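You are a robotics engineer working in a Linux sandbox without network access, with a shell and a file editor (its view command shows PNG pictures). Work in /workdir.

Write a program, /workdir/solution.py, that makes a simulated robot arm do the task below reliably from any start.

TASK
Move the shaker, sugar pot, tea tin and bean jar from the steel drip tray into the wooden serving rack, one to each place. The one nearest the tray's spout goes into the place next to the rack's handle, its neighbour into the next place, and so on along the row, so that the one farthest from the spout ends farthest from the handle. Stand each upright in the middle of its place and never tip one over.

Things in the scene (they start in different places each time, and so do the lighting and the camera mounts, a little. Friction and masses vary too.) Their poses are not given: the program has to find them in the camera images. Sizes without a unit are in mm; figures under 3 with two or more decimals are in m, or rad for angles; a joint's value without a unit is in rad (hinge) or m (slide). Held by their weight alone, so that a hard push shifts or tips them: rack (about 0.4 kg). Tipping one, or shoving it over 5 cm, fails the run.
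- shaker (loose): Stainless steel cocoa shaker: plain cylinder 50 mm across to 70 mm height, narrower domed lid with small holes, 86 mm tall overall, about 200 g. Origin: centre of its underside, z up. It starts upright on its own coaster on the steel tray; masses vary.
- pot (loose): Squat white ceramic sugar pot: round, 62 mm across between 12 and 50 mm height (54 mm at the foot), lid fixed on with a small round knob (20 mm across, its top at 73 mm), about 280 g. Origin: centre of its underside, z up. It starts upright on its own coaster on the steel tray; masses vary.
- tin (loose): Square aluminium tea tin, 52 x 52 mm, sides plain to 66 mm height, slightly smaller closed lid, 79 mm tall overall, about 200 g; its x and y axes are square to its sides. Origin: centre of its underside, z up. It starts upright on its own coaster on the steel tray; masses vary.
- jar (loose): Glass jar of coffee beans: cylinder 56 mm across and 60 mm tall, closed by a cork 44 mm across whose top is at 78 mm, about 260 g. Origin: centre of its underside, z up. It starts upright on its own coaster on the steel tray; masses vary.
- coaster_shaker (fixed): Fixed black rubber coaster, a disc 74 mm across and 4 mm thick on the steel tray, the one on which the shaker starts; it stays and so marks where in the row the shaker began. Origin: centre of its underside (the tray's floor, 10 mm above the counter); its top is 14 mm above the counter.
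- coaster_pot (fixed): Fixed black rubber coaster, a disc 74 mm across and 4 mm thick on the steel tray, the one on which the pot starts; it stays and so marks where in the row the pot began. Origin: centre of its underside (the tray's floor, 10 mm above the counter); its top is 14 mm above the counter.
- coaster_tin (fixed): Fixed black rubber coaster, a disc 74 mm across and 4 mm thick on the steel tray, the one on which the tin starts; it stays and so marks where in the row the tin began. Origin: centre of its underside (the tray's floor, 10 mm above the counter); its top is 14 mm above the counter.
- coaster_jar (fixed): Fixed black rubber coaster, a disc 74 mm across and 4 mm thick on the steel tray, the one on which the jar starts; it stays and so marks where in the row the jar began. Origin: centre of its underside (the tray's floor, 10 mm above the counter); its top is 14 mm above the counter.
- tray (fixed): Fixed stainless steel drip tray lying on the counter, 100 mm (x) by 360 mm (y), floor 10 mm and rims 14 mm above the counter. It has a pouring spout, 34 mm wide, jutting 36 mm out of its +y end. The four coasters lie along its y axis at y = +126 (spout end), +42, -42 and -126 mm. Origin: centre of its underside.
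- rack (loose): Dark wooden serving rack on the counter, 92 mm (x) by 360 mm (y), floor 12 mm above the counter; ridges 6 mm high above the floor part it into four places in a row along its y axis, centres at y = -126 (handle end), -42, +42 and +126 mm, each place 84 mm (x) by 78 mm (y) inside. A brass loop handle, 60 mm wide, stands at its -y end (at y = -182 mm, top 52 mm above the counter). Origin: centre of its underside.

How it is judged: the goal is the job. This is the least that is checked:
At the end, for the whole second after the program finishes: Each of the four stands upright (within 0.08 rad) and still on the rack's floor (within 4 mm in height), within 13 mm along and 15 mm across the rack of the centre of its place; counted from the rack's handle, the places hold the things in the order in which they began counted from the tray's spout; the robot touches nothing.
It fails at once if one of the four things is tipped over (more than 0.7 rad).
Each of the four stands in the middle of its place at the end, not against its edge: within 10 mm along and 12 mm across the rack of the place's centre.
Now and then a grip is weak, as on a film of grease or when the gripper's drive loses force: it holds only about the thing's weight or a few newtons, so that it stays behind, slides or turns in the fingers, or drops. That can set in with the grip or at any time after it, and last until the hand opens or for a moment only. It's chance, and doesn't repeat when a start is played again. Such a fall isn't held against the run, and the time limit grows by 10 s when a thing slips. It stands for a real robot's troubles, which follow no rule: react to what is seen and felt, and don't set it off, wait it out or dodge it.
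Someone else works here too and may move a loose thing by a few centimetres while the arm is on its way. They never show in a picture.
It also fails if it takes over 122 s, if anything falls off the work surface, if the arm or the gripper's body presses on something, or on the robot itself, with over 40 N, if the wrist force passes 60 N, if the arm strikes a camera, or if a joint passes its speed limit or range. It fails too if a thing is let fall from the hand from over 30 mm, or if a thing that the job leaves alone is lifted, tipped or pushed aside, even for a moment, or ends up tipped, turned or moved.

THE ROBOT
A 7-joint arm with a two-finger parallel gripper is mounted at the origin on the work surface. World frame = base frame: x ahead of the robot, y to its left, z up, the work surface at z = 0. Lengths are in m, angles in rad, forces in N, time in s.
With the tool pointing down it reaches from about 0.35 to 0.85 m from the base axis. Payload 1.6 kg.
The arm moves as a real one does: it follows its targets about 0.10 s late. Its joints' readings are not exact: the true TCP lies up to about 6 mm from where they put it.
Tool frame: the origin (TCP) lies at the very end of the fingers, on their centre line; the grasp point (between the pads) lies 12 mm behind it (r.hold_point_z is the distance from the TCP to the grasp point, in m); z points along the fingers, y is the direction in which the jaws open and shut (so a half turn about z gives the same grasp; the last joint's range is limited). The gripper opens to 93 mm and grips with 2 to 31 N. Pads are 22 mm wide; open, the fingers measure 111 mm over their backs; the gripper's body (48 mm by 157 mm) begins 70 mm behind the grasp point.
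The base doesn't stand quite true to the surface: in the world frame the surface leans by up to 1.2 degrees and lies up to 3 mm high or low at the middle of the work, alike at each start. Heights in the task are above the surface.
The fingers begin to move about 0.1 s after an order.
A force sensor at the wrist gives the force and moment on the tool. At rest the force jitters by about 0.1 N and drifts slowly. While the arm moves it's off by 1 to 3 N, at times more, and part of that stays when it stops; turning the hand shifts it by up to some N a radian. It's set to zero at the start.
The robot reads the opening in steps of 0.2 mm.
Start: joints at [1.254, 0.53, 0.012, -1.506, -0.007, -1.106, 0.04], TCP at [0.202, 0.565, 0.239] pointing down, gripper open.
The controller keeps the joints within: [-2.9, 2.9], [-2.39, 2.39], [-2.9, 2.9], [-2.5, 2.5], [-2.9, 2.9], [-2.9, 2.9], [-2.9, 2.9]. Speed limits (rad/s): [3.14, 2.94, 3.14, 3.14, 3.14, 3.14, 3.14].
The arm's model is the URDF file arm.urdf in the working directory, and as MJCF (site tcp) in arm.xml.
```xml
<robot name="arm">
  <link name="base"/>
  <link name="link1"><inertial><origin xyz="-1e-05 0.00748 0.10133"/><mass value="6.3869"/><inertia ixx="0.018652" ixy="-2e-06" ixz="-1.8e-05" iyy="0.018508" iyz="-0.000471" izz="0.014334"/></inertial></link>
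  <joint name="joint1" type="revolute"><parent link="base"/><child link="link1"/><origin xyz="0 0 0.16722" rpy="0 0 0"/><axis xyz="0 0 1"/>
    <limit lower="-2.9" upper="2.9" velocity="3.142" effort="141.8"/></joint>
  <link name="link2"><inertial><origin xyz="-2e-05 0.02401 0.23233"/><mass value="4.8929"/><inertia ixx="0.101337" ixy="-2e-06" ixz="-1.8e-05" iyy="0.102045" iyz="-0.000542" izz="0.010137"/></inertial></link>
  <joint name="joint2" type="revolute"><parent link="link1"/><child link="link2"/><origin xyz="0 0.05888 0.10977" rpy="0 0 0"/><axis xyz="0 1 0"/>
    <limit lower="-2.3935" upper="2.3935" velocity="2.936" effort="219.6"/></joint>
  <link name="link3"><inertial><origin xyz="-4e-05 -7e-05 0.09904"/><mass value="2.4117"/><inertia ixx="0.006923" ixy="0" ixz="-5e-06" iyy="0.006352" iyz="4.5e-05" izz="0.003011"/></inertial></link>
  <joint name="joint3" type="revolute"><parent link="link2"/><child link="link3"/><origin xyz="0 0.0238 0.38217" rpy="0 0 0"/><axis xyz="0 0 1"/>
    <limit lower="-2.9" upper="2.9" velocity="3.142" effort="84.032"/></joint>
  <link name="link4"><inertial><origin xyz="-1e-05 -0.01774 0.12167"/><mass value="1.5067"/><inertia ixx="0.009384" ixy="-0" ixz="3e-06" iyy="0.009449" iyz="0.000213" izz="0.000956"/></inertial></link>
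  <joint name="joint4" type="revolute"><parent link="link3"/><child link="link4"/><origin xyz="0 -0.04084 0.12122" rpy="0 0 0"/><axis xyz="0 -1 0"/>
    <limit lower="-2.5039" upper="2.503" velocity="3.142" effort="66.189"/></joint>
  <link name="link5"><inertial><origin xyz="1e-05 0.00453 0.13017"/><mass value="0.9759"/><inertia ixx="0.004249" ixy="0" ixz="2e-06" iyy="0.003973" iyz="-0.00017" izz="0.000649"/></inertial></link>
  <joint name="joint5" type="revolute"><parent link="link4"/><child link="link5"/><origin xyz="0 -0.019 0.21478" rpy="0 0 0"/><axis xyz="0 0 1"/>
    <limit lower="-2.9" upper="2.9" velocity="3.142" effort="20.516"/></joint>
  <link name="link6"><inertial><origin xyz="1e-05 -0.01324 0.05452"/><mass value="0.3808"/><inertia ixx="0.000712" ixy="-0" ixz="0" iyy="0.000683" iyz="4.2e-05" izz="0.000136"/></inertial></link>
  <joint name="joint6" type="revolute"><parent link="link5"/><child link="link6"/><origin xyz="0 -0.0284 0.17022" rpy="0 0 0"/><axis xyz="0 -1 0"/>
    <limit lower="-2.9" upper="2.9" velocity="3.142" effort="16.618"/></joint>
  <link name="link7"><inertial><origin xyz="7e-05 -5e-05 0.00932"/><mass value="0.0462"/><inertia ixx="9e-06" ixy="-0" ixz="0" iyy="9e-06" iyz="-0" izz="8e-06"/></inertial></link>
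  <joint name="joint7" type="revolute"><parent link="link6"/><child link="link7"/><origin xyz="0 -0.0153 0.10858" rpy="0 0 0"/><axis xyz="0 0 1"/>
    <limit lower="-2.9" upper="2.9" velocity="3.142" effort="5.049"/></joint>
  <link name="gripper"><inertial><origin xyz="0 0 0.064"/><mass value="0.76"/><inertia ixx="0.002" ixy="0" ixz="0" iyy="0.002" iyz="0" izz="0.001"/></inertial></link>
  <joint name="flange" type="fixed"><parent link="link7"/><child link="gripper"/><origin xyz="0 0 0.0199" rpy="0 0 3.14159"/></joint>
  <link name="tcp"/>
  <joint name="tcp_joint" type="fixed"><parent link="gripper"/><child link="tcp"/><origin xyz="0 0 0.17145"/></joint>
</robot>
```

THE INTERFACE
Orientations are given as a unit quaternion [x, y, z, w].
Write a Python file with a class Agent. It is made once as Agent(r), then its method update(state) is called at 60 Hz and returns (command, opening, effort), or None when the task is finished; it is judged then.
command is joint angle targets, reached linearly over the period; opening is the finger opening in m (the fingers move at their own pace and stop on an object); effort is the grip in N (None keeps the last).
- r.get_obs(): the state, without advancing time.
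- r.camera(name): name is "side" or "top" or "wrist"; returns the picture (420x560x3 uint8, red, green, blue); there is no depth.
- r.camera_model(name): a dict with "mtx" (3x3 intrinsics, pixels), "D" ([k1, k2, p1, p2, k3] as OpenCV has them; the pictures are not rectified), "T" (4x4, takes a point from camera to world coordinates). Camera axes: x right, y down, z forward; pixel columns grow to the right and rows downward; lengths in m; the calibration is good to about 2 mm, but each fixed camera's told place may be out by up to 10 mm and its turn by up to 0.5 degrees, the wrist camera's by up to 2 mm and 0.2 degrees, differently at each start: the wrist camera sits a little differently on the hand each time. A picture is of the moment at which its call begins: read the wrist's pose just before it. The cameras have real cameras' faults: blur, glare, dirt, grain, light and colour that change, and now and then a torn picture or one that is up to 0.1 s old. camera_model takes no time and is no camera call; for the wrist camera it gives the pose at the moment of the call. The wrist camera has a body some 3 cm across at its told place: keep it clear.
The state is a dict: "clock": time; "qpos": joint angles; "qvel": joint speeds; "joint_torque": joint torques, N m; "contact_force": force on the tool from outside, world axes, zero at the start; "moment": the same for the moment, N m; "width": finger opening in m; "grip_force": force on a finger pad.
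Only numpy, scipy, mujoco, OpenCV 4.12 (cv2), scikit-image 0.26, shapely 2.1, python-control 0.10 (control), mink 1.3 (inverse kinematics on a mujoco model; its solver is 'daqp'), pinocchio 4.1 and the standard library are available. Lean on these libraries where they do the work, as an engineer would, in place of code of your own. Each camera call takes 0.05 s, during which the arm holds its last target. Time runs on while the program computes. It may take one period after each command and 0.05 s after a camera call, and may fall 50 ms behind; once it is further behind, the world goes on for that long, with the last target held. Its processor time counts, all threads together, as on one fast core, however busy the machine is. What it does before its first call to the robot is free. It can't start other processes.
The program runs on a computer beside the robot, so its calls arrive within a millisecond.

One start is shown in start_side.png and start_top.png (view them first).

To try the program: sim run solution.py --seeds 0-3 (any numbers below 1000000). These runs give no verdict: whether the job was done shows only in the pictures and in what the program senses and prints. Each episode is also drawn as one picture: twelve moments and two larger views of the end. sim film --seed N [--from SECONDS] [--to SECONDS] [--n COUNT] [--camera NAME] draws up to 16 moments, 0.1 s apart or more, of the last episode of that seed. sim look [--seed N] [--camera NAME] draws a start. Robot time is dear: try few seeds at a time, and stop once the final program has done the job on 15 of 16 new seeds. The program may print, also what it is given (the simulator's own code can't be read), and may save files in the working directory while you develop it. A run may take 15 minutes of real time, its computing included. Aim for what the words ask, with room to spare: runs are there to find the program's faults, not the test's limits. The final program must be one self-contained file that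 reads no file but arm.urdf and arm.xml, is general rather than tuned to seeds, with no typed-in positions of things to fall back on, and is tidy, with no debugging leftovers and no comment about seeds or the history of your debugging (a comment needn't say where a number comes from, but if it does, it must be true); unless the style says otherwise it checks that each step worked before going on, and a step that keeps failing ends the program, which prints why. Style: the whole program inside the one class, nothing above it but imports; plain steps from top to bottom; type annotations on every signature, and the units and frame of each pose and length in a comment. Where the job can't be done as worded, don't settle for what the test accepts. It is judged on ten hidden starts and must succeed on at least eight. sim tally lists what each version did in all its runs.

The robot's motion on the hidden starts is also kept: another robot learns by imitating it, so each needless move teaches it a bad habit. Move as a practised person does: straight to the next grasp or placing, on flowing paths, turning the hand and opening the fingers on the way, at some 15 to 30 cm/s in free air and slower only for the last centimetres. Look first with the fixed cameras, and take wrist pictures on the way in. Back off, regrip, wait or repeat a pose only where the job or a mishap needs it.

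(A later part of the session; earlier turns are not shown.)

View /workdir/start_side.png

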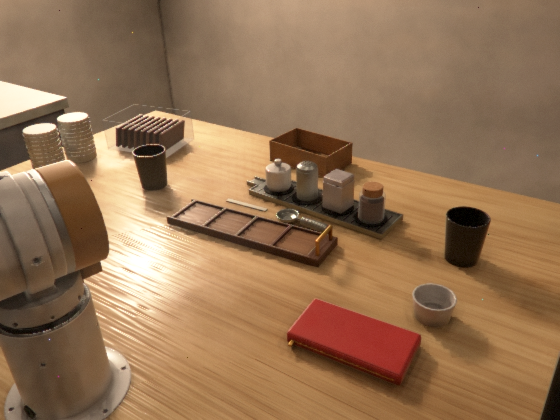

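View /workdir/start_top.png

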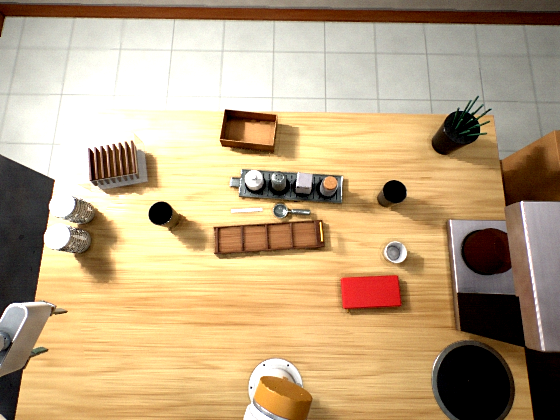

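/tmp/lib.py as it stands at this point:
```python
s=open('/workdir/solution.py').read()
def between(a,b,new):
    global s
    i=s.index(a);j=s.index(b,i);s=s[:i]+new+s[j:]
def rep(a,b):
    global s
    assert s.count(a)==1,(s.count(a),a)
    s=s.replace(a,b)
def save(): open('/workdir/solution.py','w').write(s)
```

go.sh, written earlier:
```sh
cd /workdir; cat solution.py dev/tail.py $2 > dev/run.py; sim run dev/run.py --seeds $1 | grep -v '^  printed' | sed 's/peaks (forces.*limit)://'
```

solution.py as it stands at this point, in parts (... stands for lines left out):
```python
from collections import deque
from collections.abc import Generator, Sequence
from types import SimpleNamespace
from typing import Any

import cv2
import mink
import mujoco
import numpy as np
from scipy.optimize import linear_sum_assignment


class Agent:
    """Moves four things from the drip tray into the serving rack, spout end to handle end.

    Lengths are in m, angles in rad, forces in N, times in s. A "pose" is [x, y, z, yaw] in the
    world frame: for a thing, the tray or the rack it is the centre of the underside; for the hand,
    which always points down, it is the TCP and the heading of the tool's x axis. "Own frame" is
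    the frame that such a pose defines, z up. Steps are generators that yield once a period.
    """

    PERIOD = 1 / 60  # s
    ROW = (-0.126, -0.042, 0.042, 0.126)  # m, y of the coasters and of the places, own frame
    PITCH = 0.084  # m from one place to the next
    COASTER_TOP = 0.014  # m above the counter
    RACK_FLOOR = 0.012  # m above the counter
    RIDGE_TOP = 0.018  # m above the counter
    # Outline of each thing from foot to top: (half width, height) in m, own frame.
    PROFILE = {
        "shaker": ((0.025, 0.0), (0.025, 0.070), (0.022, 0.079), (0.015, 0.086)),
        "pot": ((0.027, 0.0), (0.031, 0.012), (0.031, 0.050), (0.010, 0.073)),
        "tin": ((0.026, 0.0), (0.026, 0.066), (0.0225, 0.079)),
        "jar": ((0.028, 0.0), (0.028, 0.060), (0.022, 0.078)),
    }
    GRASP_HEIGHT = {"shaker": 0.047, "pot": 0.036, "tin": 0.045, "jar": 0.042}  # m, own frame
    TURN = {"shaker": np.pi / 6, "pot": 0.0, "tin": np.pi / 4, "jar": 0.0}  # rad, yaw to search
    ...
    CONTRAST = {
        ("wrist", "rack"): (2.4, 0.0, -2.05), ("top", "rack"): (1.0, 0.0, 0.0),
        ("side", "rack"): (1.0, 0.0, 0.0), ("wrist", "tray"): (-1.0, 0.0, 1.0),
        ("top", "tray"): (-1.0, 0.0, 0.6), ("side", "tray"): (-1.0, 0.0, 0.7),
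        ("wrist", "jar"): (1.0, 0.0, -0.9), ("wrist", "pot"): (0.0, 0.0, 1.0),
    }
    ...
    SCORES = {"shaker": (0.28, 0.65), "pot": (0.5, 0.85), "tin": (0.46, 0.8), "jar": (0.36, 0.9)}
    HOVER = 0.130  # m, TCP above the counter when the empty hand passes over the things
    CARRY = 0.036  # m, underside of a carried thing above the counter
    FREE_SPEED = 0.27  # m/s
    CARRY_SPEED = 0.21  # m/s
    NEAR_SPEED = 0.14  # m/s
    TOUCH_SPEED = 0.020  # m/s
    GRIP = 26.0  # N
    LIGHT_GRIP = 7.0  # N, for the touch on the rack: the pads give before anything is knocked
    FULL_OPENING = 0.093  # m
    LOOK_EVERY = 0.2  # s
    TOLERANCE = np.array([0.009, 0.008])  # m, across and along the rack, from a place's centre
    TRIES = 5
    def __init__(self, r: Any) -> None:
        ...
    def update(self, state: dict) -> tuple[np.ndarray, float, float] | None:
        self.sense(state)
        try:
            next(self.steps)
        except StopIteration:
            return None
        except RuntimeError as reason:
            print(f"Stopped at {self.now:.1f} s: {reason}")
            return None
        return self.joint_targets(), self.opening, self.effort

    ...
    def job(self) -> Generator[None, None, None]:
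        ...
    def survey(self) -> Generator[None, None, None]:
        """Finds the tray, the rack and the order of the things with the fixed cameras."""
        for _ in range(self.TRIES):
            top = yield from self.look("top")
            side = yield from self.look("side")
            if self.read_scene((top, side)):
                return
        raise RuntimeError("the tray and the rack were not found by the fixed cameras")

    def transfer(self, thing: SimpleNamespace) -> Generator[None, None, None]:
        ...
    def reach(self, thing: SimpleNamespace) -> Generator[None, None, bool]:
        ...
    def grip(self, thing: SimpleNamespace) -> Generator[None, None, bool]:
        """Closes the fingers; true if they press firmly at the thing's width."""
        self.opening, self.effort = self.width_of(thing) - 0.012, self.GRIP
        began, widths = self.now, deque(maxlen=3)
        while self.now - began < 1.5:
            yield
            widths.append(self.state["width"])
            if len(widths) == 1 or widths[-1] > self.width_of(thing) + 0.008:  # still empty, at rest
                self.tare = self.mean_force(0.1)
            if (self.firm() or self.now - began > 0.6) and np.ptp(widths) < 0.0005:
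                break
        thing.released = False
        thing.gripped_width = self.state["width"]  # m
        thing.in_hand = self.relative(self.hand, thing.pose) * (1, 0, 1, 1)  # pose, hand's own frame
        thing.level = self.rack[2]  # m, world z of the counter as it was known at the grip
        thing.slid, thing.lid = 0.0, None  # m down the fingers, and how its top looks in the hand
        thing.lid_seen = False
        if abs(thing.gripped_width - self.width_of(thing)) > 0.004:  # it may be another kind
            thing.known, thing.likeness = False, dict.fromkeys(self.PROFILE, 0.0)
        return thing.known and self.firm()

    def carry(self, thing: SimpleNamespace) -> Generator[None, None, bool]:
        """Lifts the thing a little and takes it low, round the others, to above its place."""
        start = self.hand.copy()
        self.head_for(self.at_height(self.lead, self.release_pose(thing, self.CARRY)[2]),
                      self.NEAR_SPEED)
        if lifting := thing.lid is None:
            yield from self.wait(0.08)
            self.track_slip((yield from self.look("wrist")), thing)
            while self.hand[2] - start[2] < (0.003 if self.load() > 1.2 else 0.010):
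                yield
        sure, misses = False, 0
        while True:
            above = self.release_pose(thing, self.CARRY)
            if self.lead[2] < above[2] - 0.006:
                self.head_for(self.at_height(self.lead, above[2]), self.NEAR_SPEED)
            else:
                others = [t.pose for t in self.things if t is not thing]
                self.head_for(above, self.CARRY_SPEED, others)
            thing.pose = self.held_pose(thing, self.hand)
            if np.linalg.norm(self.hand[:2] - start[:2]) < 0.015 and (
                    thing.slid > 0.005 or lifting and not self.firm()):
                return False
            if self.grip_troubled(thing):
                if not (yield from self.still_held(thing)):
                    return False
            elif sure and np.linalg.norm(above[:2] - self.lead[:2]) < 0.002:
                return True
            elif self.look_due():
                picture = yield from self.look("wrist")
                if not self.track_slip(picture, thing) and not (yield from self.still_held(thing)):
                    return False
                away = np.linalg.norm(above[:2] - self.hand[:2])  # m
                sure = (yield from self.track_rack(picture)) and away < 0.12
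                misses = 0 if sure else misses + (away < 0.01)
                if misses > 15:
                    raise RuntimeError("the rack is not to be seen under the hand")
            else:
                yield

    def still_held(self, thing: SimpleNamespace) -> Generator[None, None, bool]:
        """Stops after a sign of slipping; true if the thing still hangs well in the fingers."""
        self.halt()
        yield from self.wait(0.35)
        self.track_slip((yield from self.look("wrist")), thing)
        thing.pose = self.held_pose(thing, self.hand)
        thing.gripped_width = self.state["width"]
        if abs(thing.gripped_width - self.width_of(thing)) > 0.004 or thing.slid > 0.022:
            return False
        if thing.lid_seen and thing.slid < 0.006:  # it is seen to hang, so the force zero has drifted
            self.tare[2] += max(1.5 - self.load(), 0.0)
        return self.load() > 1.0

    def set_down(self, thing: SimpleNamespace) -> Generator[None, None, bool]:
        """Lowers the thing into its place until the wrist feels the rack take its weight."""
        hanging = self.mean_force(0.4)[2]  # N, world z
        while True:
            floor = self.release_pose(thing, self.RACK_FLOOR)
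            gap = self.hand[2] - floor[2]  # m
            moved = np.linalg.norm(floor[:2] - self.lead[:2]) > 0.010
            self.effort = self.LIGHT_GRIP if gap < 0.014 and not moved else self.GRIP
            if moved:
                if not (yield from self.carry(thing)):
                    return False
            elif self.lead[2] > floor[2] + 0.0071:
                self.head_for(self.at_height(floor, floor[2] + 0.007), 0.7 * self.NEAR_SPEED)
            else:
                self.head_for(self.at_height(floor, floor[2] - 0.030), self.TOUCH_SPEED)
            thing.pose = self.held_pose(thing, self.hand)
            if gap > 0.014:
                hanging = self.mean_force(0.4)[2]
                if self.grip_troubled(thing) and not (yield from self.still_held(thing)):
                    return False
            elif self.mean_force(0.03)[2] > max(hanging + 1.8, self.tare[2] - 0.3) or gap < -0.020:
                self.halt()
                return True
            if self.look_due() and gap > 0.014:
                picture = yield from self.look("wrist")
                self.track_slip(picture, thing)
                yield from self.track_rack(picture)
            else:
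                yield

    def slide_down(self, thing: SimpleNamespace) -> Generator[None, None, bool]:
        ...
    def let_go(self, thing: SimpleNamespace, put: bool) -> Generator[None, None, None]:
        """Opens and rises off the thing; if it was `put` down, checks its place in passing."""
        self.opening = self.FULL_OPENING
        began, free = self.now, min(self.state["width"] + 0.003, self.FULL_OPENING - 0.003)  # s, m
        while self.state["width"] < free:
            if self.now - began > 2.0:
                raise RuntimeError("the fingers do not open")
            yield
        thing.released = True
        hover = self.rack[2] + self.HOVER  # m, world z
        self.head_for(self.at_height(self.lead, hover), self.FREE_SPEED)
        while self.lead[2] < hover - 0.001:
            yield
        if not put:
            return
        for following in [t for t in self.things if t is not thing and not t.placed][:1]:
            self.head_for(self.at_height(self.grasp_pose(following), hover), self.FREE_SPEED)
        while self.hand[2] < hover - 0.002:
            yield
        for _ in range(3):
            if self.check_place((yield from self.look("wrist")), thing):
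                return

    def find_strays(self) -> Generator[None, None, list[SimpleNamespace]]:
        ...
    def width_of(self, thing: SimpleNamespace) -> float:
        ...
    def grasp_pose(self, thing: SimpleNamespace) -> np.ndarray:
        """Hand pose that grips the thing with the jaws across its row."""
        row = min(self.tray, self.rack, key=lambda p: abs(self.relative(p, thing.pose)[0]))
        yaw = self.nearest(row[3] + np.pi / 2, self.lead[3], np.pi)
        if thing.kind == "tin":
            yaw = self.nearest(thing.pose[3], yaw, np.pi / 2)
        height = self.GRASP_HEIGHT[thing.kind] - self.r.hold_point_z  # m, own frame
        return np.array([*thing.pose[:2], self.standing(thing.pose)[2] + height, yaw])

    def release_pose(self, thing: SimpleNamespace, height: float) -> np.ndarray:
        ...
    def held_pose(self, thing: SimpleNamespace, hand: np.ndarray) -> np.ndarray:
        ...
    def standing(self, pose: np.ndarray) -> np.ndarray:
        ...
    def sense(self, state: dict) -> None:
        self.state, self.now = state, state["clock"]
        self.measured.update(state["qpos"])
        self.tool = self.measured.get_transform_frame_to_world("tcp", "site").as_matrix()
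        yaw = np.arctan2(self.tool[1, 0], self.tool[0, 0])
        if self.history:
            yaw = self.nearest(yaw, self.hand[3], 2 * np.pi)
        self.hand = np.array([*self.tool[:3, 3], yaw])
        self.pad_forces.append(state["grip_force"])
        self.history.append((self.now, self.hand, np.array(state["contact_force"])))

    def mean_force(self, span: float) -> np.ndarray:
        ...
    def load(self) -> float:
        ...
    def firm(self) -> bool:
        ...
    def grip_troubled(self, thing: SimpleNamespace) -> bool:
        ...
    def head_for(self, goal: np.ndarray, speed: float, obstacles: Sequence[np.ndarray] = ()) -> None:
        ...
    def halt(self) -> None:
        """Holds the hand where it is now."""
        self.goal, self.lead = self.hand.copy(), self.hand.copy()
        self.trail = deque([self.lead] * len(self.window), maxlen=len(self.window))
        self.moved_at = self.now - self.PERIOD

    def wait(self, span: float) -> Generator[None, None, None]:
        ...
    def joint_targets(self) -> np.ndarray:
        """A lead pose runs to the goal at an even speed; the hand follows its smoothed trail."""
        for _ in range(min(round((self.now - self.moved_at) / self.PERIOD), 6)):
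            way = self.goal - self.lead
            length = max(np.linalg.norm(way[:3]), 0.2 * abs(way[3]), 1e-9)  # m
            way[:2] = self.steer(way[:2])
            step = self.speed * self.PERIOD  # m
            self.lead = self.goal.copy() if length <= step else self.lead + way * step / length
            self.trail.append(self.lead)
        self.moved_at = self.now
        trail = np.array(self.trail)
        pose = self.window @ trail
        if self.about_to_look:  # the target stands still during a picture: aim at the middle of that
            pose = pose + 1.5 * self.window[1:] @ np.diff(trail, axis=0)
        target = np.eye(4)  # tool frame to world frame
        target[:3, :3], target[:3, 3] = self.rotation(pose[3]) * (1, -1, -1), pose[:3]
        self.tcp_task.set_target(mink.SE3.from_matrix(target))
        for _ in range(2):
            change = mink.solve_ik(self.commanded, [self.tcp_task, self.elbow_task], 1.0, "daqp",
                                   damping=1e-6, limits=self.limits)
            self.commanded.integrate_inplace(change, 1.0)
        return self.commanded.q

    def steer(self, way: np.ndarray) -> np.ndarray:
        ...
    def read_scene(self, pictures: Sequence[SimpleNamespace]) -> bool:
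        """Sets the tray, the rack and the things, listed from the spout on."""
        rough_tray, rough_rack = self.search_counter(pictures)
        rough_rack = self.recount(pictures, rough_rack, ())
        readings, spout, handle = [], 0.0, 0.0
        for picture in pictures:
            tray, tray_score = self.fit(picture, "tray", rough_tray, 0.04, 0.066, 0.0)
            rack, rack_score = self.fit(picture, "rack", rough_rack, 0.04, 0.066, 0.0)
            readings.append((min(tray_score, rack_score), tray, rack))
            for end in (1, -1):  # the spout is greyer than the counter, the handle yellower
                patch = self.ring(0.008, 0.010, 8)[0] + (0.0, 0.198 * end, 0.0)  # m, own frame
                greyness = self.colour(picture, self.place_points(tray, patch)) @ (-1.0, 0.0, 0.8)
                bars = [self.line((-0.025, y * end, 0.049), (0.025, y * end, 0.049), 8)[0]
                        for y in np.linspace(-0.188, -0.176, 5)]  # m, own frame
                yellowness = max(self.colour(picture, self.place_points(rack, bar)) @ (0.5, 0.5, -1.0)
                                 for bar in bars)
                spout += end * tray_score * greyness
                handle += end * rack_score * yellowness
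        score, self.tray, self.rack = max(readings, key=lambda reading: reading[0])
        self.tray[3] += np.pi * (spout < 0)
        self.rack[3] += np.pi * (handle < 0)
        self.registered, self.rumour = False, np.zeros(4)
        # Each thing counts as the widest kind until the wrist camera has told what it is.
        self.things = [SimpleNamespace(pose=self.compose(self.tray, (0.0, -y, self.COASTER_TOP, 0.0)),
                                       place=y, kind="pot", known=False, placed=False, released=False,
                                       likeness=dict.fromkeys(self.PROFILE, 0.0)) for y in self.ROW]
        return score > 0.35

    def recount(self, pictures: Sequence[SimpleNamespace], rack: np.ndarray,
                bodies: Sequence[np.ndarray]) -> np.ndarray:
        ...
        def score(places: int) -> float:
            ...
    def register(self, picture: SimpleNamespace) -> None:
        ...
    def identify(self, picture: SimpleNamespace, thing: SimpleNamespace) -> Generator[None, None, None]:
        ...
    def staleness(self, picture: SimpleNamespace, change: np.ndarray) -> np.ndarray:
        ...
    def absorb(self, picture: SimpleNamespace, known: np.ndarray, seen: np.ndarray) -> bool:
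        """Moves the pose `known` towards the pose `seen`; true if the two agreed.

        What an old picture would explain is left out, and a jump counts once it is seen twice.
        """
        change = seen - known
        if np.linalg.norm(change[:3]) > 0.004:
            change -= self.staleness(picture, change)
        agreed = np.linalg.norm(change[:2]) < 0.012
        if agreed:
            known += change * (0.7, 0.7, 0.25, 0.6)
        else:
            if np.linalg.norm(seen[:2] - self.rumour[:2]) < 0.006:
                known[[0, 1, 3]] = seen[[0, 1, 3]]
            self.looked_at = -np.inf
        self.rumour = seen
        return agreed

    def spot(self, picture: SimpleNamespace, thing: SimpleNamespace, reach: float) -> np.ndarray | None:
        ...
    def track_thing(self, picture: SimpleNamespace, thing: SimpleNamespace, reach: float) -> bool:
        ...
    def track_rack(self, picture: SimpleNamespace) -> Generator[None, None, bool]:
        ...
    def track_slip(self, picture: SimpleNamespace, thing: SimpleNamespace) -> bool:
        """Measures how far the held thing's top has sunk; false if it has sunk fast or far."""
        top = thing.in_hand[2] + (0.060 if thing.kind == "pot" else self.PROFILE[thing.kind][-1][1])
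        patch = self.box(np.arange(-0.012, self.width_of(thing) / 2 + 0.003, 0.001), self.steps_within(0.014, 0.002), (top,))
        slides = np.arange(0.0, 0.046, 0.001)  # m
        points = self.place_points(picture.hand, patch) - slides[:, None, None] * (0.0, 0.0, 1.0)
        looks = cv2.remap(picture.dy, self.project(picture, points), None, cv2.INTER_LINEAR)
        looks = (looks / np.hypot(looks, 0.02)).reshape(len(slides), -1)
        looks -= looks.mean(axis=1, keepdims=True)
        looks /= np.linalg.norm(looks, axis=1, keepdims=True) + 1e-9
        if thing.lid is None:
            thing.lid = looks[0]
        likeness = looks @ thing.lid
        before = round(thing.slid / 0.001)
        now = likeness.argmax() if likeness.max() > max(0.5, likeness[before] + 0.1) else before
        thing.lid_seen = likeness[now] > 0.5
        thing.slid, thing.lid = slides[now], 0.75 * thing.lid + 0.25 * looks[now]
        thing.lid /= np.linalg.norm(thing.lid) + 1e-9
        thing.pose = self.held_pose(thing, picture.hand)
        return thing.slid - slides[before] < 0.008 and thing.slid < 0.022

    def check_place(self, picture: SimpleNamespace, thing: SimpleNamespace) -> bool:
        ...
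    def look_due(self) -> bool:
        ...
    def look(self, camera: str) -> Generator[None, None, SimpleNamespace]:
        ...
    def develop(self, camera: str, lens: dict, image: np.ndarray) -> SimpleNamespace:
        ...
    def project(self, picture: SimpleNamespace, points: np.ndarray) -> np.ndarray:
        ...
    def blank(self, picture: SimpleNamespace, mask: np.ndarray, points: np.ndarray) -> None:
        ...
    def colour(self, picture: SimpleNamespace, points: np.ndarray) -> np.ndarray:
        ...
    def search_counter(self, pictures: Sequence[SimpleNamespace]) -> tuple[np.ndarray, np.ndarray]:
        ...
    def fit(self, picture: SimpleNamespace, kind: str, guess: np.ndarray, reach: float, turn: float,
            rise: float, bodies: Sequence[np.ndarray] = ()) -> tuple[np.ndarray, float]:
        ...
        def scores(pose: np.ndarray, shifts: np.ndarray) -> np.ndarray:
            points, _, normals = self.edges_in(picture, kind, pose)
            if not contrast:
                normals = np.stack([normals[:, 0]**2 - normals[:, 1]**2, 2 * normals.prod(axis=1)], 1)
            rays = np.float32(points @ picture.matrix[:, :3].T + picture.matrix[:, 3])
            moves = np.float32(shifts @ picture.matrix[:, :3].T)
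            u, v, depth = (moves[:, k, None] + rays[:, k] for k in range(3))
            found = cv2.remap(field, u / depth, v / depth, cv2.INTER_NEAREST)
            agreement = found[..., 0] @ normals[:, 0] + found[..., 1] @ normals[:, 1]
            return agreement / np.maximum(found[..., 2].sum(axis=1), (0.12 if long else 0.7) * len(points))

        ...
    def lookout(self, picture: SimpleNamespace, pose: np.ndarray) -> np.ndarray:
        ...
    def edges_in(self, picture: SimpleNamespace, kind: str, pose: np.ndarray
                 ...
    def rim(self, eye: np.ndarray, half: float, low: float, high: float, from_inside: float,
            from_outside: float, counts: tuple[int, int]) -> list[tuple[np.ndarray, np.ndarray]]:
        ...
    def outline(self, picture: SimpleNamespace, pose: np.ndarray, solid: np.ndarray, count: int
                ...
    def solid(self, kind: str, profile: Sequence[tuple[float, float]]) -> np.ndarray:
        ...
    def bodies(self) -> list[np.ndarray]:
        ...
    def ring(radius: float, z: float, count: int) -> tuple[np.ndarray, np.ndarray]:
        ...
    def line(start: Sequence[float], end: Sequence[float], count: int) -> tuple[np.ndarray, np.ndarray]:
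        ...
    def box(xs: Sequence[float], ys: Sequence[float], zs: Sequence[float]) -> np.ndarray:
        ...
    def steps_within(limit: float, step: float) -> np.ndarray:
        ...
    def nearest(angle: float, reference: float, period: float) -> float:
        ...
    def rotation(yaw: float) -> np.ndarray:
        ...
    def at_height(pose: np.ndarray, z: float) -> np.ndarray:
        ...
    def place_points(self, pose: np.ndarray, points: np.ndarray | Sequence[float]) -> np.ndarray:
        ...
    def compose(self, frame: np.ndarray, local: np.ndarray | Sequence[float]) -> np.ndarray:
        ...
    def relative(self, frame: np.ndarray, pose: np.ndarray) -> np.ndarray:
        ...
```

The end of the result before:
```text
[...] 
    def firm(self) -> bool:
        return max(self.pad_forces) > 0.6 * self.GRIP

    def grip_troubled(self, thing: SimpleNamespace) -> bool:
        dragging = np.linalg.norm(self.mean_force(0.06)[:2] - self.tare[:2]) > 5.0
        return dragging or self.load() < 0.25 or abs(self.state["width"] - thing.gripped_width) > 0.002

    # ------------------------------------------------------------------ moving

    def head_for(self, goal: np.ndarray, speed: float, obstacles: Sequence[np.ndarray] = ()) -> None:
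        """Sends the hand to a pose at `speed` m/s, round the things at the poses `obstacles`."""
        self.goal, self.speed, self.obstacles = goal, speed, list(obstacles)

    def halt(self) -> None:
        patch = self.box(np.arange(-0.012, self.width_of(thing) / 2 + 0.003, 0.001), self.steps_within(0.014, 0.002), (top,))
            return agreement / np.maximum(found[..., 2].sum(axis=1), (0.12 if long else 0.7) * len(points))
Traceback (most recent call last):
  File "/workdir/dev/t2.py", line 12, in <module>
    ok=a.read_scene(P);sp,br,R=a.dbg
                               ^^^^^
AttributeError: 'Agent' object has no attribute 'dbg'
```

```bash
cd /workdir; cat > /tmp/ed.py <<'E'
from lib import *
rep("from scipy.optimize import linear_sum_assignment\n","")
rep("Finds the tray, the rack and the order of the things with the fixed cameras.","Finds the tray and the rack with the fixed cameras.")
rep('''        while self.hand[2] < hover - 0.002:
            yield
''','''        yield from self.wait(0.36)  # by then the hand has caught up in height
''')
rep('''        if abs(thing.gripped_width - self.width_of(thing)) > 0.004 or thing.slid > 0.022:
            return False
        if thing.lid_seen and thing.slid < 0.006:  # it is seen to hang, so the force zero has drifted
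            self.tare[2] += max(1.5 - self.load(), 0.0)
        return self.load() > 1.0
''','''        thing.stops += 1
        if abs(thing.gripped_width - self.width_of(thing)) > 0.004 or thing.slid > 0.022:
            return False
        if thing.lid_seen and thing.slid < 0.006 and -1.0 < self.load() < 1.5:
            self.tare[2] += 1.5 - self.load()  # it is seen to hang, so the force zero has drifted
        return self.load() > 1.0 and thing.stops < self.TRIES
''')
rep("        thing.lid_seen = False\n","        thing.lid_seen, thing.stops = False, 0\n")
rep("    TRIES = 5\n","    TRIES = 5\n    TIME_LIMIT = 118.0  # s\n")
rep('''        try:
            next(self.steps)''','''        try:
            if self.now > self.TIME_LIMIT:
                raise RuntimeError("the time is up")
            next(self.steps)''')
rep('''        row = min(self.tray, self.rack, key=lambda p: abs(self.relative(p, thing.pose)[0]))
''','''        rows = (self.tray, self.rack)
        row = rows[np.argmin([abs(self.relative(pose, thing.pose)[0]) for pose in rows])]
''')
rep("max(readings, key=lambda reading: reading[0])","readings[np.argmax([reading[0] for reading in readings])]")
rep('''        self.tool = self.measured.get_transform_frame_to_world("tcp", "site").as_matrix()
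        yaw = np.arctan2(self.tool[1, 0], self.tool[0, 0])''','''        tool = self.measured.get_transform_frame_to_world("tcp", "site").as_matrix()  # m, to world
        yaw = np.arctan2(tool[1, 0], tool[0, 0])''')
rep("np.array([*self.tool[:3, 3], yaw])","np.array([*tool[:3, 3], yaw])  # pose, world frame")
rep('''        top = thing.in_hand[2] + (0.060 if thing.kind == "pot" else self.PROFILE[thing.kind][-1][1])
        patch = self.box(np.arange(-0.012, self.width_of(thing) / 2 + 0.003, 0.001), self.steps_within(0.014, 0.002), (top,))
''','''        top = 0.060 if thing.kind == "pot" else self.PROFILE[thing.kind][-1][1]  # m, own frame
        patch = self.box(np.arange(-0.012, self.width_of(thing) / 2 + 0.003, 0.001),
                         self.steps_within(0.014, 0.002), (thing.in_hand[2] + top,))  # m, hand's frame
''')
rep('''            return agreement / np.maximum(found[..., 2].sum(axis=1), (0.12 if long else 0.7) * len(points))
''','''            fewest = (0.12 if long else 0.7) * len(points)  # points that must be in clear view
            return agreement / np.maximum(found[..., 2].sum(axis=1), fewest)
''')
rep("        self.registered, self.rumour = False, np.zeros(4)\n","        self.registered = False\n        self.last_seen = np.zeros(4)  # pose, world frame, from the latest wrist picture\n")
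import lib;lib.s=lib.s.replace("self.rumour","self.last_seen")
rep("        start = self.hand.copy()\n","        start = self.hand.copy()  # pose, world frame\n")
rep('''            moved = np.linalg.norm(floor[:2] - self.lead[:2]) > 0.010
''','''            moved = np.linalg.norm(floor[:2] - self.lead[:2]) > 0.010  # the rack, by over 0.010 m
''')
rep('''        self.goal, self.lead = self.hand.copy(), self.hand.copy()
''','''        self.goal, self.lead = self.hand.copy(), self.hand.copy()  # poses, world frame
''')
rep('''    the frame that such a pose defines, z up. Steps are generators that yield once a period.
''','''    the frame that such a pose defines, z up. Steps are generators that yield once a period.

    The hand does not chase its goal directly: a "lead" pose runs there at an even speed and the
    hand follows the lead's smoothed trail, so that one move flows into the next.
''')
rep('"""A lead pose runs to the goal at an even speed; the hand follows its smoothed trail."""','"""Advances the lead and returns the joint angles (rad) for its smoothed trail."""')
save()
E
python /tmp/ed.py; sed -n 420,800p solution.py
```

```bash
cd /workdir; t(){ sed "s/__PLAN__/$2/" dev/fault_t.py > dev/fault.py; sh dev/go.sh $1 dev/fault.py | grep -v drawn | cut -c1-260; }
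t 1 "[('slide',0,9),('weak',0.3,9),('slide',0.55,9),('slide',2.0,9)]"; sh dev/go.sh 1,26 | grep -v drawn
```

```text
    # ------------------------------------------------------------------ moving

    def head_for(self, goal: np.ndarray, speed: float, obstacles: Sequence[np.ndarray] = ()) -> None:
        """Sends the hand to a pose at `speed` m/s, round the things at the poses `obstacles`."""
        self.goal, self.speed, self.obstacles = goal, speed, list(obstacles)

    def halt(self) -> None:
        """Holds the hand where it is now."""
        self.goal, self.lead = self.hand.copy(), self.hand.copy()  # poses, world frame
        self.trail = deque([self.lead] * len(self.window), maxlen=len(self.window))
        self.moved_at = self.now - self.PERIOD

    def wait(self, span: float) -> Generator[None, None, None]:
        end = self.now + span  # s
        while self.now < end:
            yield

    def joint_targets(self) -> np.ndarray:
        """Advances the lead and returns the joint angles (rad) for its smoothed trail."""
        for _ in range(min(round((self.now - self.moved_at) / self.PERIOD), 6)):
            way = self.goal - self.lead
            length = max(np.linalg.norm(way[:3]), 0.2 * abs(way[3]), 1e-9)  # m
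            way[:2] = self.steer(way[:2])
            step = self.speed * self.PERIOD  # m
            self.lead = self.goal.copy() if length <= step else self.lead + way * step / length
            self.trail.append(self.lead)
        self.moved_at = self.now
        trail = np.array(self.trail)
        pose = self.window @ trail
        if self.about_to_look:  # the target stands still during a picture: aim at the middle of that
            pose = pose + 1.5 * self.window[1:] @ np.diff(trail, axis=0)
        target = np.eye(4)  # tool frame to world frame
        target[:3, :3], target[:3, 3] = self.rotation(pose[3]) * (1, -1, -1), pose[:3]
        self.tcp_task.set_target(mink.SE3.from_matrix(target))
        for _ in range(2):
            change = mink.solve_ik(self.commanded, [self.tcp_task, self.elbow_task], 1.0, "daqp",
                                   damping=1e-6, limits=self.limits)
            self.commanded.integrate_inplace(change, 1.0)
        return self.commanded.q

    def steer(self, way: np.ndarray) -> np.ndarray:
        """Bends `way` (m, world xy) to the tangent of any keep-out ellipse that it would cross."""
        squeeze = np.diag([1.0, 0.8]) @ self.rotation(self.lead[3])[:2, :2].T  # wider at the fingers
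        ahead = squeeze @ way
        heading = np.arctan2(ahead[1], ahead[0])
        centres = [squeeze @ (pose[:2] - self.lead[:2]) for pose in self.obstacles]
        for centre in sorted(centres, key=np.linalg.norm):
            radius = min(0.082, np.linalg.norm(ahead - centre) - 0.004)  # m
            distance, bearing = np.linalg.norm(centre), np.arctan2(centre[1], centre[0])
            blocked = np.arcsin(np.clip(radius / distance, 0.0, 1.0))  # rad, half angle
            off = self.nearest(heading - bearing, 0.0, 2 * np.pi)
            if abs(off) < blocked and ahead @ ahead > distance**2 - radius**2:
                heading = bearing + np.copysign(blocked, off)
        bent = np.linalg.solve(squeeze, (np.cos(heading), np.sin(heading)))
        return bent * np.linalg.norm(way) / np.linalg.norm(bent)

    # ------------------------------------------------------------------ keeping track

    def read_scene(self, pictures: Sequence[SimpleNamespace]) -> bool:
        """Sets the tray, the rack and the things, listed from the spout on."""
        rough_tray, rough_rack = self.search_counter(pictures)
        rough_rack = self.recount(pictures, rough_rack, ())
        readings, spout, handle = [], 0.0, 0.0
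        for picture in pictures:
            tray, tray_score = self.fit(picture, "tray", rough_tray, 0.04, 0.066, 0.0)
            rack, rack_score = self.fit(picture, "rack", rough_rack, 0.04, 0.066, 0.0)
            readings.append((min(tray_score, rack_score), tray, rack))
            for end in (1, -1):  # the spout is greyer than the counter, the handle yellower
                patch = self.ring(0.008, 0.010, 8)[0] + (0.0, 0.198 * end, 0.0)  # m, own frame
                greyness = self.colour(picture, self.place_points(tray, patch)) @ (-1.0, 0.0, 0.8)
                bars = [self.line((-0.025, y * end, 0.049), (0.025, y * end, 0.049), 8)[0]
                        for y in np.linspace(-0.188, -0.176, 5)]  # m, own frame
                yellowness = max(self.colour(picture, self.place_points(rack, bar)) @ (0.5, 0.5, -1.0)
                                 for bar in bars)
                spout += end * tray_score * greyness
                handle += end * rack_score * yellowness
        score, self.tray, self.rack = readings[np.argmax([reading[0] for reading in readings])]
        self.tray[3] += np.pi * (spout < 0)
        self.rack[3] += np.pi * (handle < 0)
        self.registered = False
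        self.last_seen = np.zeros(4)  # pose, world frame, from the latest wrist picture
        # Each thing counts as the widest kind until the wrist camera has told what it is.
        self.things = [SimpleNamespace(pose=self.compose(self.tray, (0.0, -y, self.COASTER_TOP, 0.0)),
                                       place=y, kind="pot", known=False, placed=False, released=False,
                                       likeness=dict.fromkeys(self.PROFILE, 0.0)) for y in self.ROW]
        return score > 0.35

    def recount(self, pictures: Sequence[SimpleNamespace], rack: np.ndarray,
                bodies: Sequence[np.ndarray]) -> np.ndarray:
        """The pose `rack`, or that pose one place on or back if the whole rack fits better there."""
        def score(places: int) -> float:
            pose = self.compose(rack, (0.0, places * self.PITCH, 0.0, 0.0))
            scores = [self.fit(p, "rack", pose, 0.034, 0.033, 0.0, bodies)[1] for p in pictures]
            return np.mean(scores) - 0.02 * abs(places)

        return self.compose(rack, (0.0, max((0, -1, 1), key=score) * self.PITCH, 0.0, 0.0))

    def register(self, picture: SimpleNamespace) -> None:
        """Takes the fixed camera's error out of all poses, going by the tray, which is fixed."""
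        tray, score = self.fit(picture, "tray", self.tray, 0.045, 0.1, 0.005)
        if score > 0.7:
            spout = (0.0, 0.15, 0.0)  # m, tray's own frame: the part that is in the picture
            error = self.place_points(tray, spout) - self.place_points(self.tray, spout)  # m, world
            self.registered = np.linalg.norm(error[:2]) < 0.003
            self.rack[:2] += error[:2]
            for thing in self.things:
                if not thing.known:
                    thing.pose = self.compose(tray, self.relative(self.tray, thing.pose))
            self.tray = tray

    def identify(self, picture: SimpleNamespace, thing: SimpleNamespace) -> Generator[None, None, None]:
        """Tries the kinds that are still unclaimed on the thing, until one clearly fits best."""
        kinds = [k for k in self.PROFILE if not any(t.known and t.kind == k for t in self.things)]
        for kind in kinds if len(kinds) > 1 else ():
            _, score = self.fit(picture, kind, self.standing(thing.pose), 0.04, self.TURN[kind], 0.002)
            poor, good = self.SCORES[kind]
            thing.likeness[kind] += max(score - poor, 0.0) / (good - poor)
            yield
        thing.kind, *rivals = sorted(kinds, key=thing.likeness.get, reverse=True)
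        thing.known = all(thing.likeness[thing.kind] > thing.likeness[k] + 0.5 for k in rivals)

    def staleness(self, picture: SimpleNamespace, change: np.ndarray) -> np.ndarray:
        """The part of a change of pose (world axes) that an old picture would explain."""
        travel = picture.travel
        return np.append(travel * np.clip(change[:3] @ travel / (travel @ travel + 1e-9), 0, 1), 0.0)

    def absorb(self, picture: SimpleNamespace, known: np.ndarray, seen: np.ndarray) -> bool:
        """Moves the pose `known` towards the pose `seen`; true if the two agreed.

        What an old picture would explain is left out, and a jump counts once it is seen twice.
        """
        change = seen - known
        if np.linalg.norm(change[:3]) > 0.004:
            change -= self.staleness(picture, change)
        agreed = np.linalg.norm(change[:2]) < 0.012
        if agreed:
            known += change * (0.7, 0.7, 0.25, 0.6)
        else:
            if np.linalg.norm(seen[:2] - self.last_seen[:2]) < 0.006:
                known[[0, 1, 3]] = seen[[0, 1, 3]]
            self.looked_at = -np.inf
        self.last_seen = seen
        return agreed

    def spot(self, picture: SimpleNamespace, thing: SimpleNamespace, reach: float) -> np.ndarray | None:
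        """The pose of a standing thing, if it is seen within `reach` m of where it should be."""
        guess = self.standing(thing.pose)
        pose, score = self.fit(picture, thing.kind, guess, reach, self.TURN[thing.kind],
                               0.002 + abs(picture.travel[2]) / 8)
        expected = np.linalg.norm(pose[:2] - guess[:2]) < 0.008  # then a fainter match will do
        return pose if score > self.SCORES[thing.kind][0] + (0.0 if expected else 0.1) else None

    def track_thing(self, picture: SimpleNamespace, thing: SimpleNamespace, reach: float) -> bool:
        """Updates a standing thing; true if it is where it was expected."""
        pose = self.spot(picture, thing, reach)
        thing.pose = self.standing(thing.pose)
        return pose is not None and self.absorb(picture, thing.pose, self.standing(pose))

    def track_rack(self, picture: SimpleNamespace) -> Generator[None, None, bool]:
        """Updates the rack and what stands in it; true if it is where it was expected."""
        if abs(self.relative(self.rack, picture.hand)[0]) > 0.13:
            return False
        pose, score = self.fit(picture, "rack", self.rack, 0.05, 0.1, 0.004, self.bodies())
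        if score < 0.5:
            return False
        before = self.rack.copy()
        agreed = self.absorb(picture, self.rack, pose)
        if abs(self.relative(before, self.rack)[1]) > 0.03:  # from close by, all places look alike
            self.rack = self.recount([(yield from self.look("side"))], self.rack, self.bodies())
        for thing in self.things:
            if thing.placed:
                thing.pose = self.compose(self.rack, self.relative(before, thing.pose))
        return agreed

    def track_slip(self, picture: SimpleNamespace, thing: SimpleNamespace) -> bool:
        """Measures how far the held thing's top has sunk; false if it has sunk fast or far."""
        top = 0.060 if thing.kind == "pot" else self.PROFILE[thing.kind][-1][1]  # m, own frame
        patch = self.box(np.arange(-0.012, self.width_of(thing) / 2 + 0.003, 0.001),
                         self.steps_within(0.014, 0.002), (thing.in_hand[2] + top,))  # m, hand's frame
        slides = np.arange(0.0, 0.046, 0.001)  # m
        points = self.place_points(picture.hand, patch) - slides[:, None, None] * (0.0, 0.0, 1.0)
        looks = cv2.remap(picture.dy, self.project(picture, points), None, cv2.INTER_LINEAR)
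        looks = (looks / np.hypot(looks, 0.02)).reshape(len(slides), -1)
        looks -= looks.mean(axis=1, keepdims=True)
        looks /= np.linalg.norm(looks, axis=1, keepdims=True) + 1e-9
        if thing.lid is None:
            thing.lid = looks[0]
        likeness = looks @ thing.lid
        before = round(thing.slid / 0.001)
        now = likeness.argmax() if likeness.max() > max(0.5, likeness[before] + 0.1) else before
        thing.lid_seen = likeness[now] > 0.5
        thing.slid, thing.lid = slides[now], 0.75 * thing.lid + 0.25 * looks[now]
        thing.lid /= np.linalg.norm(thing.lid) + 1e-9
        thing.pose = self.held_pose(thing, picture.hand)
        return thing.slid - slides[before] < 0.008 and thing.slid < 0.022

    def check_place(self, picture: SimpleNamespace, thing: SimpleNamespace) -> bool:
        """Measures the thing against the rack in one picture, and notes if it is in its place."""
        pose = self.spot(picture, thing, 0.035)
        if pose is None:
            return False
        expected = self.rack + self.staleness(picture, pose - self.standing(thing.pose))
        rack, score = self.fit(picture, "rack", expected, 0.014, 0.033, 0.002, self.bodies())
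        rack = rack if score > 0.4 else expected  # the things can hide nearly all of it
        thing.offset = self.relative(rack, pose)[:2] - (0.0, thing.place)  # m, rack's own frame
        thing.placed = bool(np.all(abs(thing.offset) < self.TOLERANCE))
        return thing.placed

    # ------------------------------------------------------------------ pictures

    def look_due(self) -> bool:
        return self.now - self.looked_at >= self.LOOK_EVERY

    def look(self, camera: str) -> Generator[None, None, SimpleNamespace]:
        self.about_to_look = True
        yield
        self.about_to_look = False
        self.looked_at = self.now
        lens = self.r.camera_model(camera)
        picture = self.develop(camera, lens, self.r.camera(camera))
        self.sense(self.r.get_obs())
        return picture

    def develop(self, camera: str, lens: dict, image: np.ndarray) -> SimpleNamespace:
        """Rectifies a picture, finds its edges and masks the gripper out."""
        if camera not in self.lenses:
            self.lenses[camera] = cv2.initUndistortRectifyMap(
                lens["mtx"], lens["D"], None, lens["mtx"], image.shape[1::-1], cv2.CV_16SC2)
        image = cv2.remap(image, *self.lenses[camera], cv2.INTER_LINEAR, None, cv2.BORDER_REPLICATE)
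        log = cv2.LUT(image, np.log(np.arange(256, dtype=np.float32) + 15))
        log = cv2.GaussianBlur(log, (0, 0), 1.2 if camera == "wrist" else 0.7)
        earlier = next(hand for time, hand, _ in self.history if time >= self.now - 0.12)
        picture = SimpleNamespace(
            camera=camera, log=log, hand=self.hand,
            eye=lens["T"][:3, 3],  # m, world frame
            matrix=lens["mtx"] @ np.linalg.inv(lens["T"])[:3],  # world frame to pixels
            travel=(self.hand - earlier)[:3],  # m, world axes: how far an old picture may be out
            dx=cv2.Sobel(log, -1, 1, 0, scale=1 / 8), dy=cv2.Sobel(log, -1, 0, 1, scale=1 / 8),
            faint=0.012 if camera == "wrist" else 0.04,  # slope of the log per pixel
            clear=cv2.copyMakeBorder(np.ones(np.subtract(image.shape[:2], 8), np.uint8),
                                     4, 4, 4, 4, cv2.BORDER_CONSTANT))
        half = self.state["width"] / 2  # m
        parts = [self.box((-0.024, 0.024), (-0.08, 0.08), (0.0855, 0.12))]  # m, hand's own frame
        for side in (-1, 1):
            parts.append(self.box((-0.012, 0.012), (side * (half - 0.001), side * (half + 0.011)),
                                  (-0.001, 0.08)))
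            parts.append(self.box((-0.014, 0.014), (side * half, side * 0.08), (0.064, 0.08)))
        for part in parts:
            self.blank(picture, picture.clear, self.place_points(self.hand, part))
        return picture

    def project(self, picture: SimpleNamespace, points: np.ndarray) -> np.ndarray:
        """Pixels of points given in m in the world frame."""
        rays = points @ picture.matrix[:, :3].T + picture.matrix[:, 3]
        return (rays[..., :2] / np.maximum(rays[..., 2:], 0.01)).astype(np.float32)

    def blank(self, picture: SimpleNamespace, mask: np.ndarray, points: np.ndarray) -> None:
        """Clears `mask` behind the convex body with the corners `points` (m, world frame)."""
        pixels = self.project(picture, points).clip(-3000, 3000).round().astype(np.int32)
        cv2.fillConvexPoly(mask, cv2.convexHull(pixels), 0)

    def colour(self, picture: SimpleNamespace, points: np.ndarray) -> np.ndarray:
        """Mean log(red, green, blue) at points given in m in the world frame."""
        pixels = self.project(picture, points)[None]
        return cv2.remap(picture.log, pixels, None, cv2.INTER_LINEAR)[0].mean(axis=0)

    def search_counter(self, pictures: Sequence[SimpleNamespace]) -> tuple[np.ndarray, np.ndarray]:
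        """Rough poses of the tray and the rack, up to a half turn, anywhere before the robot."""
        cell, half = 0.006, 35  # m, and cells from a pattern's middle to its border
        xs, ys = np.arange(0.12, 1.02, cell), np.arange(-0.6, 0.6, cell)  # m, world frame
        ground = np.stack(np.broadcast_arrays(xs[:, None], ys, self.COASTER_TOP), axis=-1)
        plans = [cv2.remap(picture.log, self.project(picture, ground), None, cv2.INTER_LINEAR, None,
                           cv2.BORDER_REPLICATE) for picture in pictures]
        layers = {kind: [plan @ np.float32(self.CONTRAST[picture.camera, kind])
                         for picture, plan in zip(pictures, plans)] for kind in ("tray", "rack")}
        layers["rack"] = [cv2.GaussianBlur(cv2.morphologyEx(layer, cv2.MORPH_BLACKHAT, np.ones((5, 5))),
                                           (0, 0), 0.8) for layer in layers["rack"]]  # thin dark lines
        span = np.arange(-half, half + 1) * cell  # m
        patch = np.stack(np.broadcast_arrays(span[:, None], span, 0.0), axis=-1)
        slack = np.ones((5, 5))  # cells: the cameras do not quite agree
        best = {"tray": (-np.inf, np.zeros(4)), "rack": (-np.inf, np.zeros(4))}
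        for yaw in np.radians(np.arange(-90, 90, 6)):
            x, y, _ = np.abs(patch @ self.rotation(yaw)).transpose(2, 0, 1)  # m, own frame
            frame = np.float32((x < 0.066) & (y < 0.2))
            floors = (x < 0.038) & (abs(y % self.PITCH - self.PITCH / 2) < 0.036) & (y < 0.165)
            patterns = {"tray": 1.0 * ((x < 0.05) & (y < 0.18)),
                        "rack": 1.0 * ((x < 0.050) & (y < 0.182) & ~floors)}
            for kind, pattern in patterns.items():
                pattern = np.float32(pattern - pattern[frame > 0].mean()) * frame
                total = 0.0
                for layer in layers[kind]:
                    mean, square = (cv2.matchTemplate(a, frame / frame.sum(), cv2.TM_CCORR)
                                    for a in (layer, layer * layer))
                    match = cv2.matchTemplate(layer, pattern / np.linalg.norm(pattern), cv2.TM_CCORR)
                    match /= np.sqrt((np.maximum(square - mean**2, 0.0) + 0.003) * frame.sum())
                    total = total + cv2.dilate(match, slack) + 0.2 * match
                _, score, _, (column, row) = cv2.minMaxLoc(total)
                if score > best[kind][0]:
                    best[kind] = score, np.array([xs[row + half], ys[column + half], 0.0, yaw])
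        return best["tray"][1], best["rack"][1]

    def fit(self, picture: SimpleNamespace, kind: str, guess: np.ndarray, reach: float, turn: float,
            rise: float, bodies: Sequence[np.ndarray] = ()) -> tuple[np.ndarray, float]:
        """The pose at which a model's edges best match the picture, and a score up to 1.

        Searches `reach` m sideways and `turn` rad in yaw from the pose `guess`, then refines with a
        height prior of `rise` m. What lies behind `bodies` (corners in m, world frame) is left out.
        """
        clear = picture.clear.copy()
        for body in bodies:
            self.blank(picture, clear, body)
        contrast = self.CONTRAST.get((picture.camera, kind))
        if contrast:
            dx, dy = (cv2.transform(d, np.float32([contrast])) for d in (picture.dx, picture.dy))
            scale = clear / np.sqrt(dx * dx + dy * dy + picture.faint**2)
            field = cv2.merge([dx * scale, dy * scale, np.float32(clear)])
        else:  # the sign of the edges is unknown: compare doubled angles
            dx, dy = picture.dx, picture.dy
            xx, yy, xy = (cv2.transform(d, np.full((1, 3), 1 / 3)) for d in (dx * dx, dy * dy, dx * dy))
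            scale = clear / (xx + yy + picture.faint**2)
            field = cv2.merge([(xx - yy) * scale, 2 * xy * scale, np.float32(clear)])
        long = kind in ("tray", "rack")

        def scores(pose: np.ndarray, shifts: np.ndarray) -> np.ndarray:
            points, _, normals = self.edges_in(picture, kind, pose)
            if not contrast:
                normals = np.stack([normals[:, 0]**2 - normals[:, 1]**2, 2 * normals.prod(axis=1)], 1)
            rays = np.float32(points @ picture.matrix[:, :3].T + picture.matrix[:, 3])
            moves = np.float32(shifts @ picture.matrix[:, :3].T)
            u, v, depth = (moves[:, k, None] + rays[:, k] for k in range(3))
            found = cv2.remap(field, u / depth, v / depth, cv2.INTER_NEAREST)
            agreement = found[..., 0] @ normals[:, 0] + found[..., 1] @ normals[:, 1]
            fewest = (0.12 if long else 0.7) * len(points)  # points that must be in clear view
            return agreement / np.maximum(found[..., 2].sum(axis=1), fewest)

        sideways = self.steps_within(reach, 0.002)
        shifts = np.stack(np.meshgrid(sideways, sideways, 0.0), axis=-1)
        shifts = shifts[np.hypot(shifts[..., 0], shifts[..., 1]) <= reach + 1e-6]  # m, world axes
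        remoteness = (3.0 if kind == "rack" else 1.5) * np.linalg.norm(shifts, axis=1)
        pivot = self.lookout(picture, guess) if long else guess
        best, pose = -np.inf, guess
        for angle in self.steps_within(turn, 0.033 if long else 0.17):
            turned = self.compose(pivot + (0, 0, 0, angle), self.relative(pivot, guess))
            rating = scores(turned, shifts) - remoteness
            if rating.max() > best:
                best, pose = rating.max(), turned + (*shifts[rating.argmax()], 0.0)

        anchor = pose.copy()
        prior = np.diag(np.array([0.02, 0.02, max(rise, 1e-4), 0.2 if turn else 1e-4]) ** -2.0)
        for radius in (4, 3, 3, 2, 2):  # pixels
            points, pixels, normals = self.edges_in(picture, kind, pose)
            offsets = np.arange(-radius, radius + 0.1, 0.5, dtype=np.float32)
            across = pixels[:, None] + offsets[:, None] * normals[:, None]
            slope = sum(np.atleast_3d(cv2.remap(d, across, None, cv2.INTER_LINEAR))
                        * normals[:, k, None, None] for k, d in enumerate((dx, dy)))
            slope = slope[..., 0].clip(0) if contrast else np.sqrt((slope**2).mean(axis=2))
            error, peak = offsets[slope.argmax(axis=1)], slope.max(axis=1)
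            weight = cv2.remap(clear, pixels[None], None, cv2.INTER_NEAREST)[0] * (abs(error) < radius)
            weight = weight * peak**2 / (peak**2 + picture.faint**2) / (1 + (2 * error / radius)**2) / 4
            moves = [*np.eye(3), np.cross((0, 0, 1), points - pose[:3])]
            jacobian = np.stack([((self.project(picture, points + 1e-3 * move) - pixels) * normals)
                                 .sum(axis=1) / 1e-3 for move in moves], axis=1)
            pose = pose + np.linalg.solve(jacobian.T @ (weight[:, None] * jacobian) + prior,
                                          jacobian.T @ (weight * error) + prior @ (anchor - pose))
        return pose, float(scores(pose, np.zeros((1, 3)))[0])

    def lookout(self, picture: SimpleNamespace, pose: np.ndarray) -> np.ndarray:
        """The pose, on the axis of the tray or the rack at `pose`, that the picture is centred on."""
        along = self.relative(pose, picture.hand)[1] if picture.camera == "wrist" else 0.0  # m
        return self.compose(pose, (0.0, np.clip(along, -0.18, 0.18), 0.0, 0.0))

    # ------------------------------------------------------------------ models

    def edges_in(self, picture: SimpleNamespace, kind: str, pose: np.ndarray
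                 ) -> tuple[np.ndarray, np.ndarray, np.ndarray]:
        """A model's edge points (m, world frame), their pixels and their inward image normals."""
        eye = self.relative(pose, np.append(picture.eye, 0.0))[:3]  # m, own frame
        wrist = picture.camera == "wrist"
        if kind == "rack":
            edges = [edge for y in self.ROW
                     for edge in self.rim(eye, 0.042, y - 0.039, y + 0.039, self.RACK_FLOOR,
```

```text
seed 1: ran (32.07 s, 0.33 s of it while the program computed)
   {'wrist_N': 12.52, 'joint_speed': 0.27}
    3.92 inject ('slide', 0, 9)
    4.38 HALT load 0.4 F [ 0.54687668 -0.22566732  0.41429819] 0.062595 0.0 (np.float64(0.013000000000000001), 1)
    5.5 s: the pot slipped
    10.68 inject ('weak', 0.3, 9)
    12.3 s: the shaker slipped
    17.51 inject ('slide', 0.55, 9)
    17.74 HALT load 0.1 F [ 2.41405269  0.90780262 -0.02740789] 0.058499999999999996 0.14292034786194563 (np.float64(0.014), 1)
    18.9 s: the jar slipped
    26.12 inject ('slide', 2.0, 9)
    26.64 HALT load 0.1 F [-0.50082522 -0.26625342 -0.07156273] 0.05187 26.0 (np.float64(0.003), 1)
    27.36 HALT load 0.2 F [-1.25398885 -0.85229636 -0.13730291] 0.05187 26.0 (np.float64(0.0), 1)
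    Done. From the handle on, with mm off centre across/along the rack: pot +1/-3, shaker -0/-0, jar -2/-1, tin +1/-3
    log 83654 doubt 0 slip [17.  1.] [('pot', [0.9, -2.7]), ('shaker', [-0.2, -0.4]), ('jar', [-1.6, -0.7]), ('tin', [1.5, -2.5])]
1 run
seed 1: ran (23.46 s, 0.23 s of it while the program computed)
   {'wrist_N': 11.54, 'joint_speed': 0.27}
    Done. From the handle on, with mm off centre across/along the rack: pot +0/-3, shaker +1/-0, jar -0/+1, tin +1/-2
    log 83654 doubt 0 slip [0. 1.] [('pot', [0.5, -3.0]), ('shaker', [0.6, -0.2]), ('jar', [-0.4, 0.7]), ('tin', [1.3, -2.0])]
seed 26: ran (23.74 s, 0.29 s of it while the program computed)
   {'wrist_N': 12.39, 'joint_speed': 0.3}
    Done. From the handle on, with mm off centre across/along the rack: jar +1/-4, shaker -0/+0, tin -3/-0, pot -0/+1
    log 79372 doubt 0 slip [0. 1.] [('jar', [0.6, -3.8]), ('shaker', [-0.1, 0.3]), ('tin', [-3.3, -0.4]), ('pot', [-0.4, 1.0])]
2 run
```

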